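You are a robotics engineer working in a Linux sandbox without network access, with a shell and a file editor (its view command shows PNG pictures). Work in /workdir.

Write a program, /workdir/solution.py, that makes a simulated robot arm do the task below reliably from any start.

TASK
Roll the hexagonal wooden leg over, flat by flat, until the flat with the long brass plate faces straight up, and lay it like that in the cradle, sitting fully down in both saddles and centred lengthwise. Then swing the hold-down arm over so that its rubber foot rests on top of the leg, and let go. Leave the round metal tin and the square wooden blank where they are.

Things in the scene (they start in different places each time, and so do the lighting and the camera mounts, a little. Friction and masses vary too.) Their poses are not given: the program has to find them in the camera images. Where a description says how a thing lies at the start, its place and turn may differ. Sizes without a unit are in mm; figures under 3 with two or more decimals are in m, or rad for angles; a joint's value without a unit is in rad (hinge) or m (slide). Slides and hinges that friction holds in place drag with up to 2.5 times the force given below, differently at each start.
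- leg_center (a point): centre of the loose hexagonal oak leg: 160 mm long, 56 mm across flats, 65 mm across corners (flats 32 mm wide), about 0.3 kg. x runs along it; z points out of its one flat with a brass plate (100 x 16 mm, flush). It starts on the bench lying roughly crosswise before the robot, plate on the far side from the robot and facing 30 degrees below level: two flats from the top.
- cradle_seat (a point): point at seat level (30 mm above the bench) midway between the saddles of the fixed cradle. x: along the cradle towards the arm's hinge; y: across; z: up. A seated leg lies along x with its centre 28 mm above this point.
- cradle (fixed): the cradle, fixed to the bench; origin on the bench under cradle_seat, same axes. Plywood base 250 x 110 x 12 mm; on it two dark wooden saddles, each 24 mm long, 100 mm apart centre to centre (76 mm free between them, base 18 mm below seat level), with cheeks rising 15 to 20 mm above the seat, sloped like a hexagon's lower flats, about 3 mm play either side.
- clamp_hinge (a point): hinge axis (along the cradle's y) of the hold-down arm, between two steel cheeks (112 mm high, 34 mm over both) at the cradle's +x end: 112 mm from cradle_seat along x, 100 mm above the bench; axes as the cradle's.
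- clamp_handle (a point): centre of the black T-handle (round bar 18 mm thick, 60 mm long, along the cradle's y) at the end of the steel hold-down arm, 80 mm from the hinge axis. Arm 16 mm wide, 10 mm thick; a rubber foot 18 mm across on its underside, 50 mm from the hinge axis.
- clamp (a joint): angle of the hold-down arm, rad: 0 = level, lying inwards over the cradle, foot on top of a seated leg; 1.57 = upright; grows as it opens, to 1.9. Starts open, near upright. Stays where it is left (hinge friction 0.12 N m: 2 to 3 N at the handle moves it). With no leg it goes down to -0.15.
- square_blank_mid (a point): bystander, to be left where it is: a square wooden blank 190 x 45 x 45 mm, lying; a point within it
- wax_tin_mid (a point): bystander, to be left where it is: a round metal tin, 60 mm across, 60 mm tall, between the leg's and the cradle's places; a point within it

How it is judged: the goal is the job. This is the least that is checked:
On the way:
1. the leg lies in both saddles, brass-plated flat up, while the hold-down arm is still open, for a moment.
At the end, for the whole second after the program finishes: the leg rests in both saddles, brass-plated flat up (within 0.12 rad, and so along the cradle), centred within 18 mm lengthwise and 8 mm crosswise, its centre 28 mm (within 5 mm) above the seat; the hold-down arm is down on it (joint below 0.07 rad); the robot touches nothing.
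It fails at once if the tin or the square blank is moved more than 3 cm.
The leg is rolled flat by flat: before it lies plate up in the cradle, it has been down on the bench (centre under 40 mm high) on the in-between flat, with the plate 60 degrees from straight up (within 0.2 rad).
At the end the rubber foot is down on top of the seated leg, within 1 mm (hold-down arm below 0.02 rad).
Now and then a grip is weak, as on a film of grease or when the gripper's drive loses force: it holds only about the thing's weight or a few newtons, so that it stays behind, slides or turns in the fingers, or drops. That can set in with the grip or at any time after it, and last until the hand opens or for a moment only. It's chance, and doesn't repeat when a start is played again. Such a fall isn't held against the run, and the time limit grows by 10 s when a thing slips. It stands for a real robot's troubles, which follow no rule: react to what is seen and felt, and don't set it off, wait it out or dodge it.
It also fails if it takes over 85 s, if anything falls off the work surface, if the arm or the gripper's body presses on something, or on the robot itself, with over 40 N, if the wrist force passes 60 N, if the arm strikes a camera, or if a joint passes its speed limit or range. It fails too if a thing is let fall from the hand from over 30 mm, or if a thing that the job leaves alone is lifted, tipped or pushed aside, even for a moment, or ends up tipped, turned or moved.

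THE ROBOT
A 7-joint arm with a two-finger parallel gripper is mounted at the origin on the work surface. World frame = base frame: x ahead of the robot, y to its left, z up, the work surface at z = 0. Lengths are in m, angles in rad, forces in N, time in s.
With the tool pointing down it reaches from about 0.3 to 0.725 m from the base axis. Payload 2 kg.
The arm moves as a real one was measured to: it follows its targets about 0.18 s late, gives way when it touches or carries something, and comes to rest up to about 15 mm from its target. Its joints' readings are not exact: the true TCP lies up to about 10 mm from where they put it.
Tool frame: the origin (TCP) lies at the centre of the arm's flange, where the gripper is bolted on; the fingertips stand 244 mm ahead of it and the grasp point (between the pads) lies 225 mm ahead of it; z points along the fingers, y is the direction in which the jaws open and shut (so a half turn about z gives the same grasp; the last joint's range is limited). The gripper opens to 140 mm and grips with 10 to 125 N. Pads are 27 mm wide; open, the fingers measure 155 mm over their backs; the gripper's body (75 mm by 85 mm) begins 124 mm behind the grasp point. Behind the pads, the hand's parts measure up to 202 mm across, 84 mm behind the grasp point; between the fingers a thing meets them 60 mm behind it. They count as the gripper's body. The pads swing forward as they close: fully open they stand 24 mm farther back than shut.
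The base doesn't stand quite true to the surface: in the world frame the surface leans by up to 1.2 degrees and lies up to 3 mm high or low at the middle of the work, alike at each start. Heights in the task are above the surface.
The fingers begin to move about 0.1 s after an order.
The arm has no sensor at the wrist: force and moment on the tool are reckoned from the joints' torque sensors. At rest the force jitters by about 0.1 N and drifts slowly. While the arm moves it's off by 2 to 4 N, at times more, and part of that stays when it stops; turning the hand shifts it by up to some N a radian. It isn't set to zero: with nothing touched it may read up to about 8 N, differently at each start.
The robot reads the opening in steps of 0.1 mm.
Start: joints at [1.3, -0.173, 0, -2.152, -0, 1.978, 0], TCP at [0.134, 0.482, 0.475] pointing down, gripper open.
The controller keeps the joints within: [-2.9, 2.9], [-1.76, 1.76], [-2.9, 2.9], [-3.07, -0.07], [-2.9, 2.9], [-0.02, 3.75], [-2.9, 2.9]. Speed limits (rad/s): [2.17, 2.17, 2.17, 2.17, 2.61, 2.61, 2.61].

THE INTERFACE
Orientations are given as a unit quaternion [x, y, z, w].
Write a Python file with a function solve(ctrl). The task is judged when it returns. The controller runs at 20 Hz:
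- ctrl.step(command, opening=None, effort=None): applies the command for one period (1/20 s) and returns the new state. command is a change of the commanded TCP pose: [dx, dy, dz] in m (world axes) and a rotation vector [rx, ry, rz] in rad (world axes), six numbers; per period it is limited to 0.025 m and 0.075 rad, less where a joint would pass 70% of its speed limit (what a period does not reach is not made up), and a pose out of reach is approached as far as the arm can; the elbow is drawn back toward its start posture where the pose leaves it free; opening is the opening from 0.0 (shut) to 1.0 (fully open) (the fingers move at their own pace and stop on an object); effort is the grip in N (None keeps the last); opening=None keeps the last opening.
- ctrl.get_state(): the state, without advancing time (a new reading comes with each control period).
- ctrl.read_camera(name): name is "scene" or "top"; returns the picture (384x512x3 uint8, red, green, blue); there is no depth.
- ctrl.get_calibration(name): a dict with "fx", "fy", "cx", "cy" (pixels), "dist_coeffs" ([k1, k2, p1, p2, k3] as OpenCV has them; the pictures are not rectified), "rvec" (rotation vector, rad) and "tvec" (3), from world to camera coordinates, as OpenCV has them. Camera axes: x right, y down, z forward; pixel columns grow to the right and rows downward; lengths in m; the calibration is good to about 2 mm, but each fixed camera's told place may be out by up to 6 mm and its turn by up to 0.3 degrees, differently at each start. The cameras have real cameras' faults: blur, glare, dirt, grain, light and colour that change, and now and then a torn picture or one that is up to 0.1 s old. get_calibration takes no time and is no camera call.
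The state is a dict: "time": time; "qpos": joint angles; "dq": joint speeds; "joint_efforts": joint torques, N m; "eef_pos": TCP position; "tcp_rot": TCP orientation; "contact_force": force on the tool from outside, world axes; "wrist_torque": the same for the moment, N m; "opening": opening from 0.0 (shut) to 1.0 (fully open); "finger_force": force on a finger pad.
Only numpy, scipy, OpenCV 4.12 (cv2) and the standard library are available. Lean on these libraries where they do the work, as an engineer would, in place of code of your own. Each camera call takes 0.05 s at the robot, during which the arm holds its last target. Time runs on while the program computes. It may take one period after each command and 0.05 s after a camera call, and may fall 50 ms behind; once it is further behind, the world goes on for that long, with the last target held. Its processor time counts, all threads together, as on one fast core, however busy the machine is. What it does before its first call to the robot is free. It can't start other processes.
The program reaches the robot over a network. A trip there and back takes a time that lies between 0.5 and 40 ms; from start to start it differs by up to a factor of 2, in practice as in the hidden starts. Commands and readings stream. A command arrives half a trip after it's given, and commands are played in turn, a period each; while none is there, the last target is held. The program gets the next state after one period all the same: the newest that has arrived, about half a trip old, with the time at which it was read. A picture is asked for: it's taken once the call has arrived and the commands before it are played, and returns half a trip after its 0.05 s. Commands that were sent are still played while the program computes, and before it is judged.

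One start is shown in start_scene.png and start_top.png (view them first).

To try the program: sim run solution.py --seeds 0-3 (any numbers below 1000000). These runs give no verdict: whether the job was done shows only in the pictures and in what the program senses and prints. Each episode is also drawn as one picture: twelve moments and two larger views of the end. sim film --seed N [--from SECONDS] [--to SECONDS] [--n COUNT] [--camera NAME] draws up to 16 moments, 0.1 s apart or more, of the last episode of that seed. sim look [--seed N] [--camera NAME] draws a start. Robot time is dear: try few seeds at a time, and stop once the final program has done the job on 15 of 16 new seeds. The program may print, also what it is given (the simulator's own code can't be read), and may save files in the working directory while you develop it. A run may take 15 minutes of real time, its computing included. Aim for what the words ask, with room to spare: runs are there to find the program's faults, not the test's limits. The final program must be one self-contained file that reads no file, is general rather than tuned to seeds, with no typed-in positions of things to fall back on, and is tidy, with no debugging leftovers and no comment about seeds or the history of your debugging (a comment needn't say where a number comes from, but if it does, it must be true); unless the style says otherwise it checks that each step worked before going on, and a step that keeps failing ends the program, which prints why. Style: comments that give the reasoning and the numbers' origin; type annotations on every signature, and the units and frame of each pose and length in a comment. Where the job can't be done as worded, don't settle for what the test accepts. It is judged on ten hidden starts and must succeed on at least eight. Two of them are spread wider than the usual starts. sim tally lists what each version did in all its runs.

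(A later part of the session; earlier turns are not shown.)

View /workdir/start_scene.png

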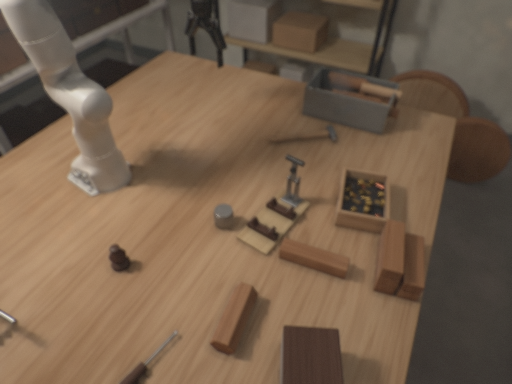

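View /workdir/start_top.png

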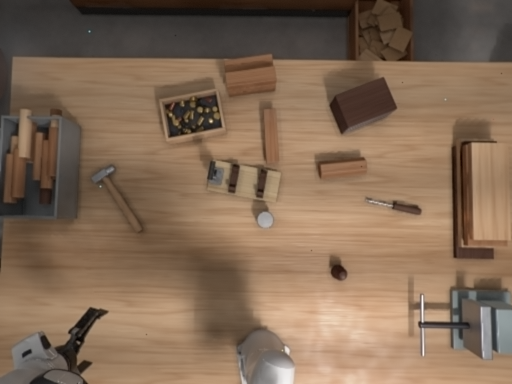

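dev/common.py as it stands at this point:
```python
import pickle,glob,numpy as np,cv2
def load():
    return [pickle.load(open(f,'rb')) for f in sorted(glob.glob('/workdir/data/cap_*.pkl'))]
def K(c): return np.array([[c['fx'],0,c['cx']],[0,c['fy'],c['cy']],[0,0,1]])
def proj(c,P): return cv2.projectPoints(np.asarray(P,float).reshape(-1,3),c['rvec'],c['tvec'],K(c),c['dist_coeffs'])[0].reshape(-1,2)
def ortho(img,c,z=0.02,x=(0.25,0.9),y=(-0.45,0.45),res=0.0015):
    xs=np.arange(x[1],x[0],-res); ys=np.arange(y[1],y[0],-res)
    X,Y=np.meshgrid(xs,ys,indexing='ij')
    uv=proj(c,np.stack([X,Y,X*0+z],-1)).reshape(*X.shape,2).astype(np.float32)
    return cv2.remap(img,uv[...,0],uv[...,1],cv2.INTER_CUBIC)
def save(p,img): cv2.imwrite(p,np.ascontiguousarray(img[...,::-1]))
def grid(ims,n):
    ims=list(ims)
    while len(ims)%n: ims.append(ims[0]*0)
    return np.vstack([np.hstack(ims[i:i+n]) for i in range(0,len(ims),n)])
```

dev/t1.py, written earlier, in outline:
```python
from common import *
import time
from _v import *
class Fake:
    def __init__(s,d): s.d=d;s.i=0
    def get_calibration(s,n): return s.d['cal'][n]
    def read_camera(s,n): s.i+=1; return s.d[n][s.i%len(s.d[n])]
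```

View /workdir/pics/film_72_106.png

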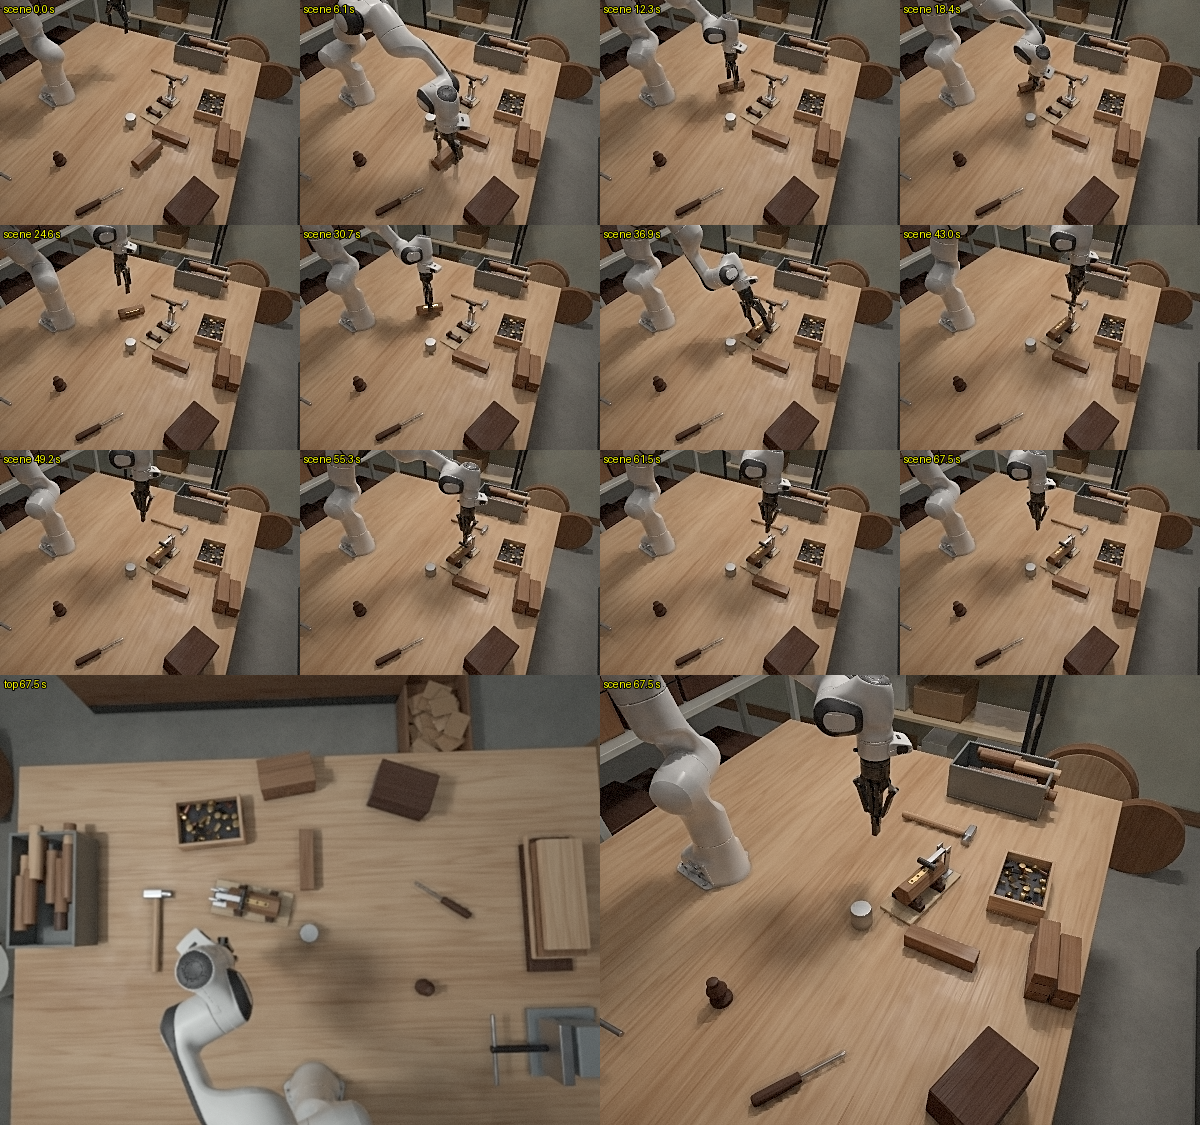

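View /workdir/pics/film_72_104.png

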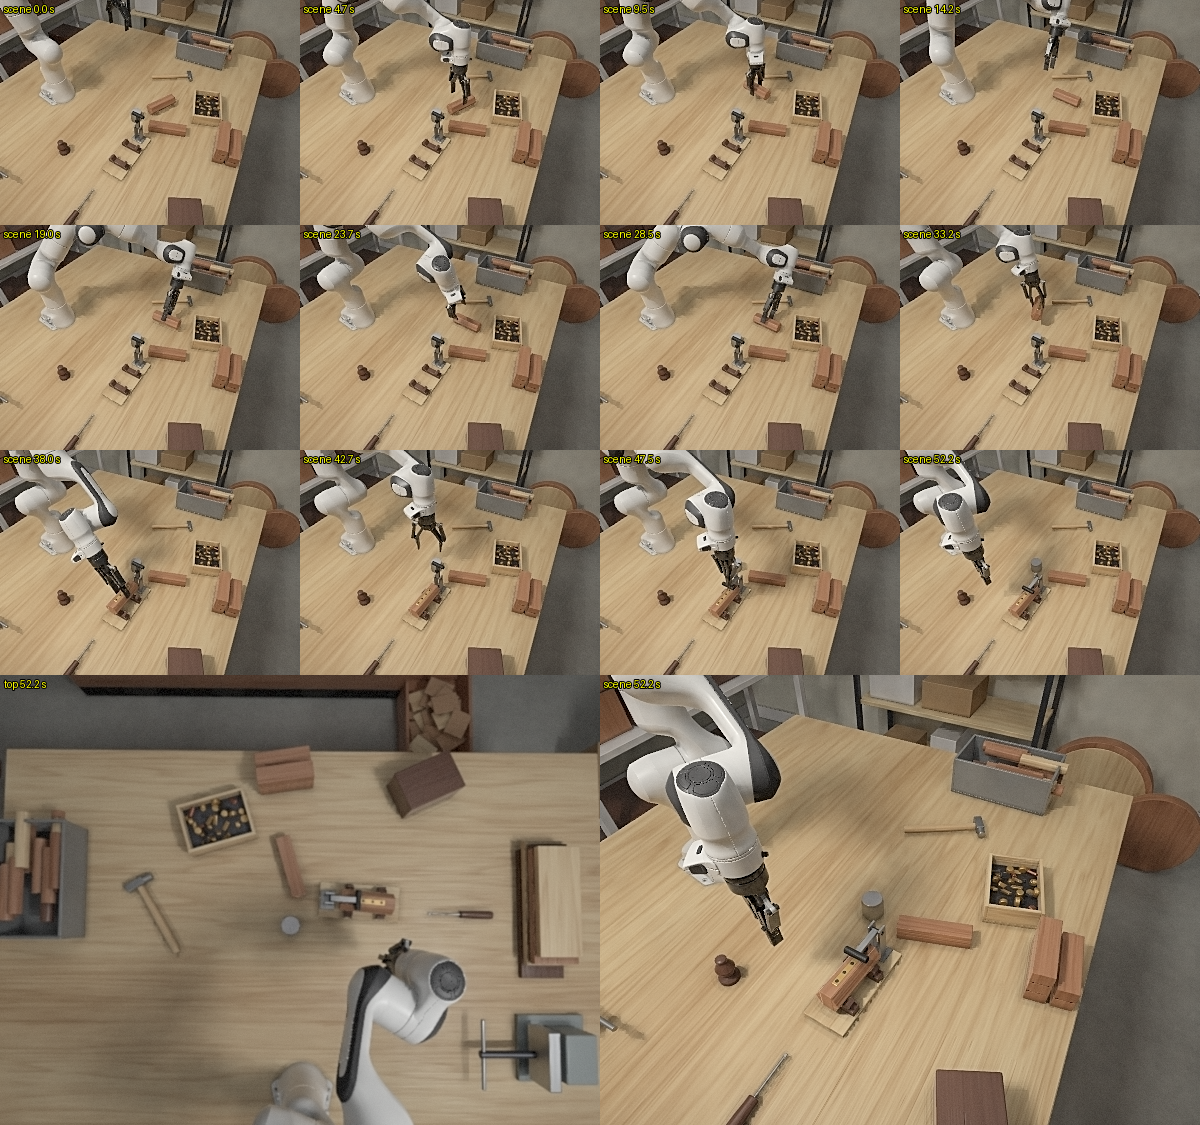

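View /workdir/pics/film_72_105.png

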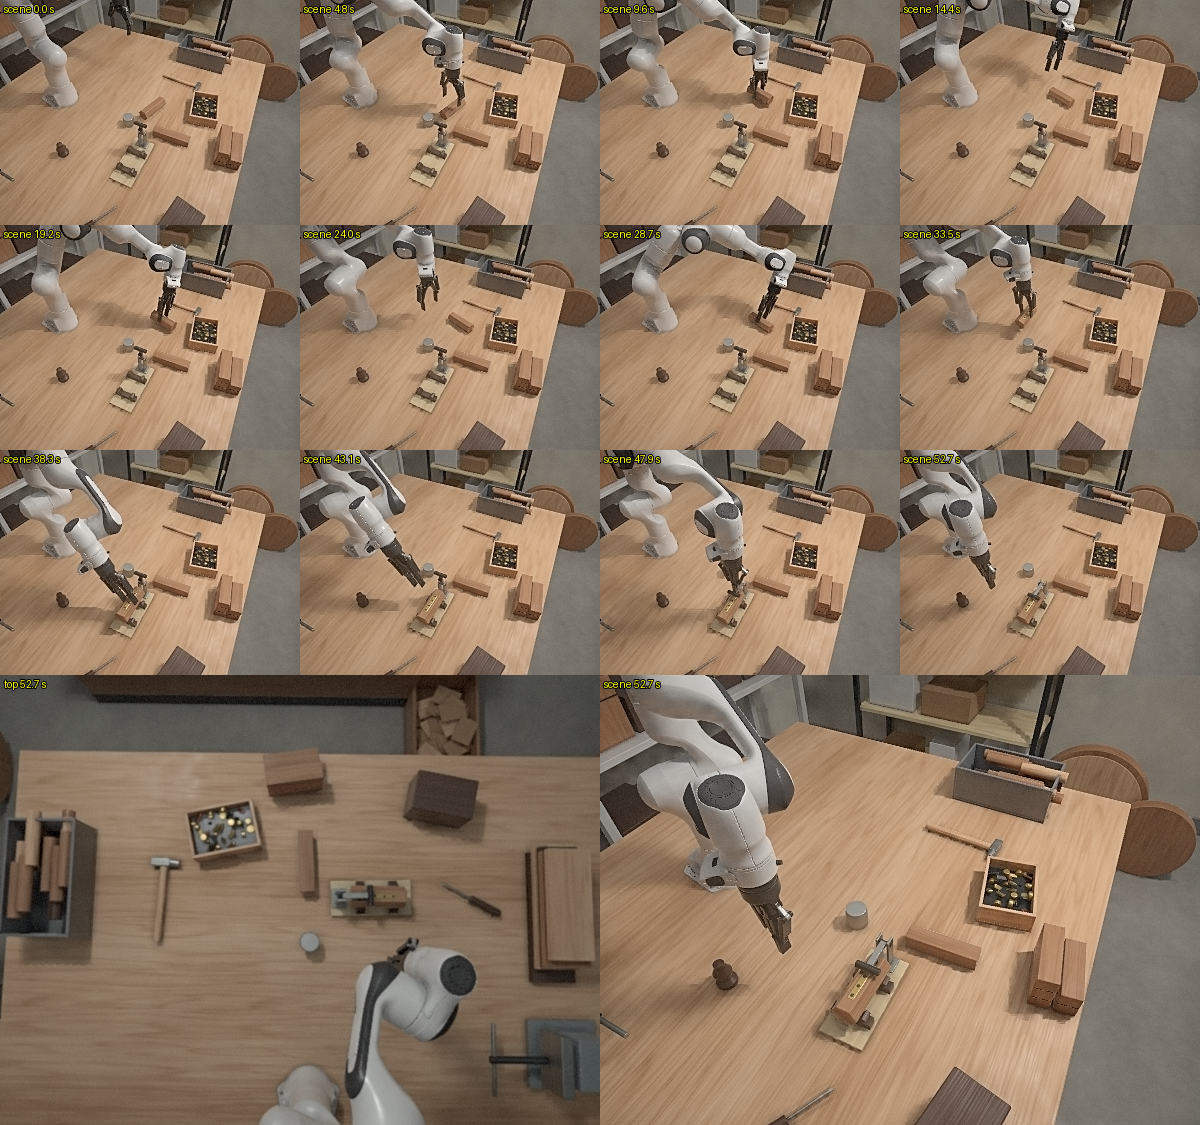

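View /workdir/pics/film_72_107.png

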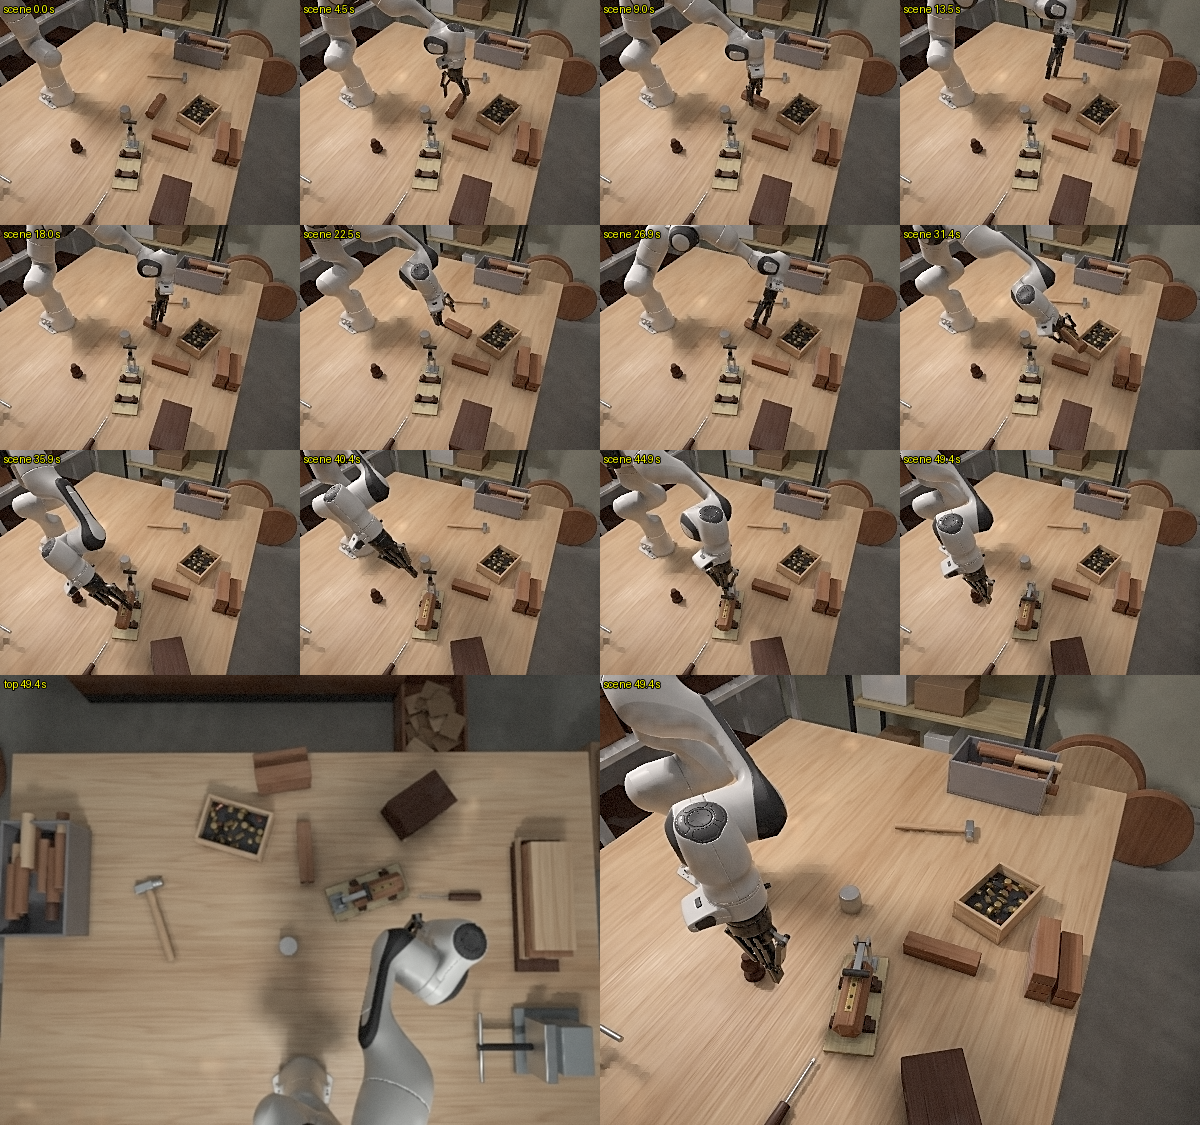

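```bash
cd /workdir; sim tally | tail -3; for s in 104 105 106 107; do sim film --seed $s --n 2 --camera top; done; sim --help 2>&1 | head -30
```

```text
version 16, dev/inj_F.py: 1 runs, on seeds 18; peak wrist force 22 N, highest fall 22 mm, largest shift of a thing to be left alone 0 mm
version 17, solution.py: 4 runs, on seeds 100-103; peak wrist force 16 N, highest fall 0 mm, largest shift of a thing to be left alone 0 mm
version 18, solution.py as it stands: 4 runs, on seeds 104-107; peak wrist force 18 N, highest fall 0 mm, largest shift of a thing to be left alone 64 mm
picture: /workdir/pics/part_1_104.png
picture: /workdir/pics/part_2_105.png
picture: /workdir/pics/part_3_106.png
picture: /workdir/pics/part_4_107.png
usage: sim [-h] {run,look,film,tally} ...

positional arguments:
  {run,look,film,tally}

options:
  -h, --help            show this help message and exit
```

```bash
cd /workdir; python3 - <<'EOF'
import cv2,numpy as np
ims=[cv2.imread(f'pics/part_{i+1}_{104+i}.png') for i in range(4)]
print(ims[0].shape)
out=[]
for im in ims:
    h,w=im.shape[:2]; a,b=im[:,:w//2],im[:,w//2:]
    out.append(np.hstack([a,b,np.clip(cv2.absdiff(a,b)*3.0,0,255).astype(np.uint8)]))
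cv2.imwrite('pics/o1.png',np.vstack(out))
EOF
```

View /workdir/pics/o1.png

```text
(450, 1200, 3)
```

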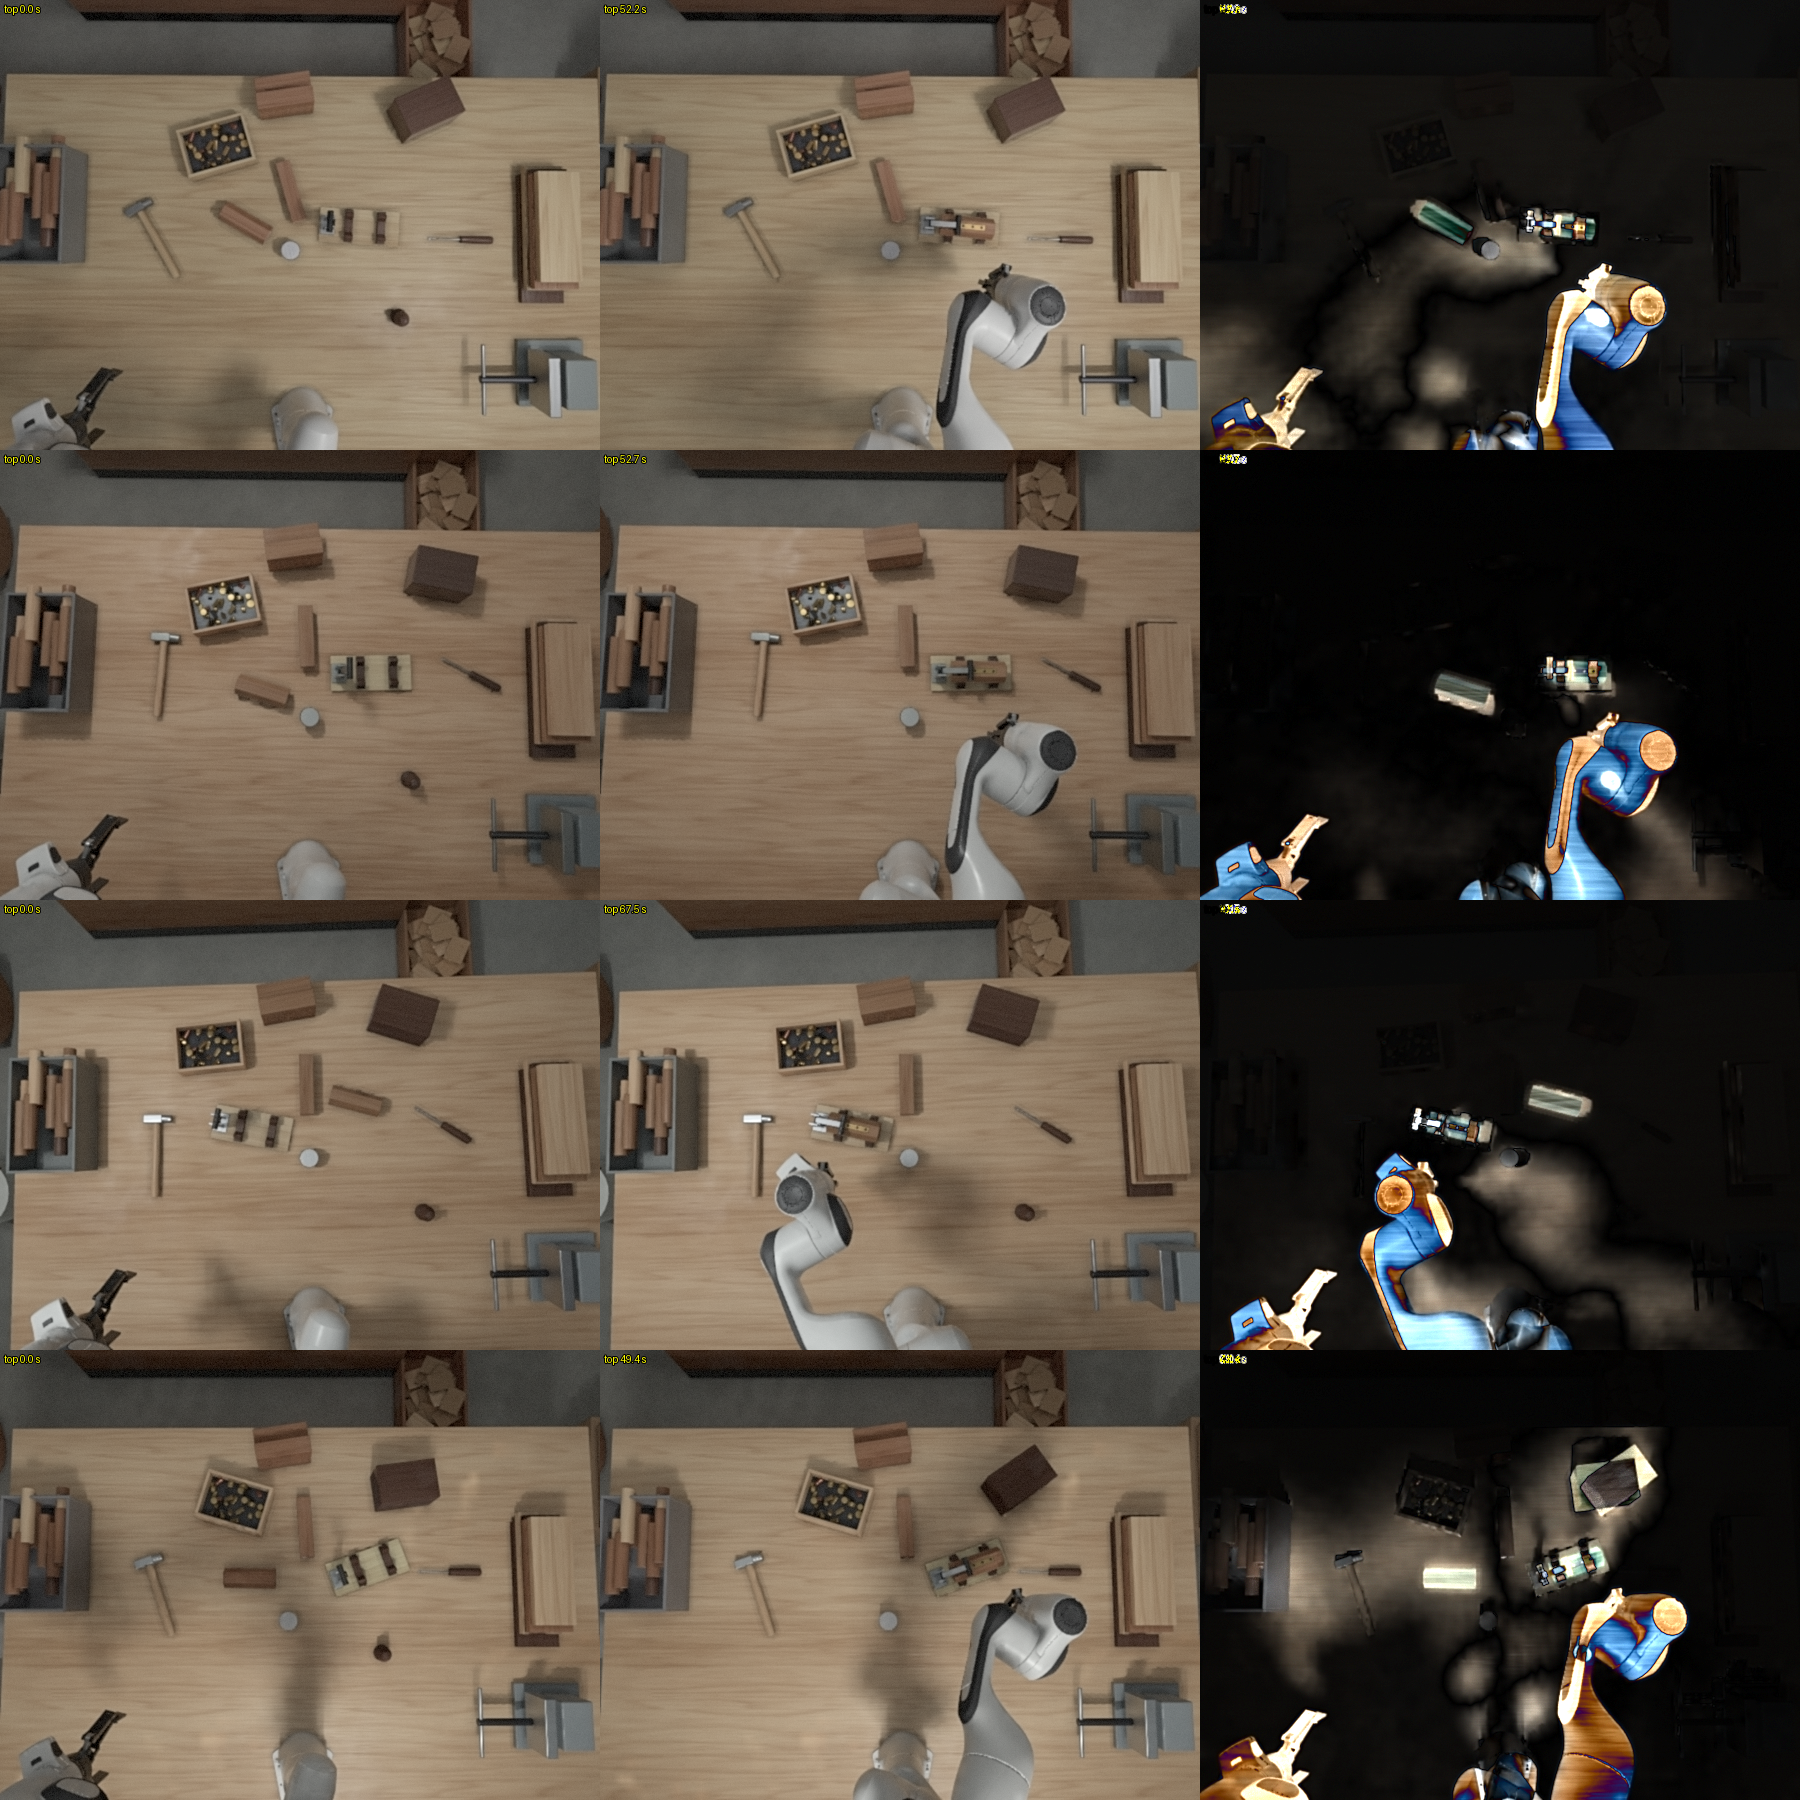

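```bash
cd /workdir/dev; cat > t13.py <<'EOF'
from common import *
import t1
from _v import *
D=load(); ims=[]
for i in (7,8,21,23,5,30):
    d=D[i]; cams=[Camera(t1.Fake(d),n) for n in('top','scene')]
    for c in cams:c.capture()
    s=survey(cams); top,side=cams
    P=np.stack(np.meshgrid(np.arange(.2,1.05,.005),np.arange(-.6,.6,.005),indexing='ij'),-1)
    row=[]
    for z in (.03,.06,.075,.09,.105,.12):
        v=[c.sample(c.features,np.dstack([P,P[...,0]*0+z]))[...,0] for c in cams]
        row.append(np.clip(np.dstack([v[0],v[1],v[1]])*200,0,255).astype(np.uint8)[::-1,::-1])
    ims+=[cv2.resize(r,None,fx=1.35,fy=1.35) for r in row]
save('/workdir/pics/o1.png',grid(ims,6))
ims=[]
for i in (7,8,21,23):
    d=D[i]; cams=[Camera(t1.Fake(d),n) for n in('top','scene')]
    for c in cams:c.capture()
    s=survey(cams); top,side=cams
    f=cv2.GaussianBlur(plan_view(top,.03)[...,0],(0,0),2)+9*~((PLAN[...,0]<.45)&(PLAN[...,0]>.22)&(PLAN[...,1]<-.15)&(PLAN[...,1]>-.36)); k=PLAN[np.unravel_index(f.argmin(),f.shape)]
    ims.append(t1.draw(side,np.median(d['scene'],0).astype(np.uint8),[(Model(box(-.001,.001,.04,z,z+.0001)),np.r_[k,0,0,0,0]) for z in (0,.04,.06,.08,.1)],np.r_[k,.04],6,(60,70)))
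save('/workdir/pics/o2.png',grid(ims,4))
EOF
python3 t13.py
```

View /workdir/pics/o1.png

View /workdir/pics/o2.png

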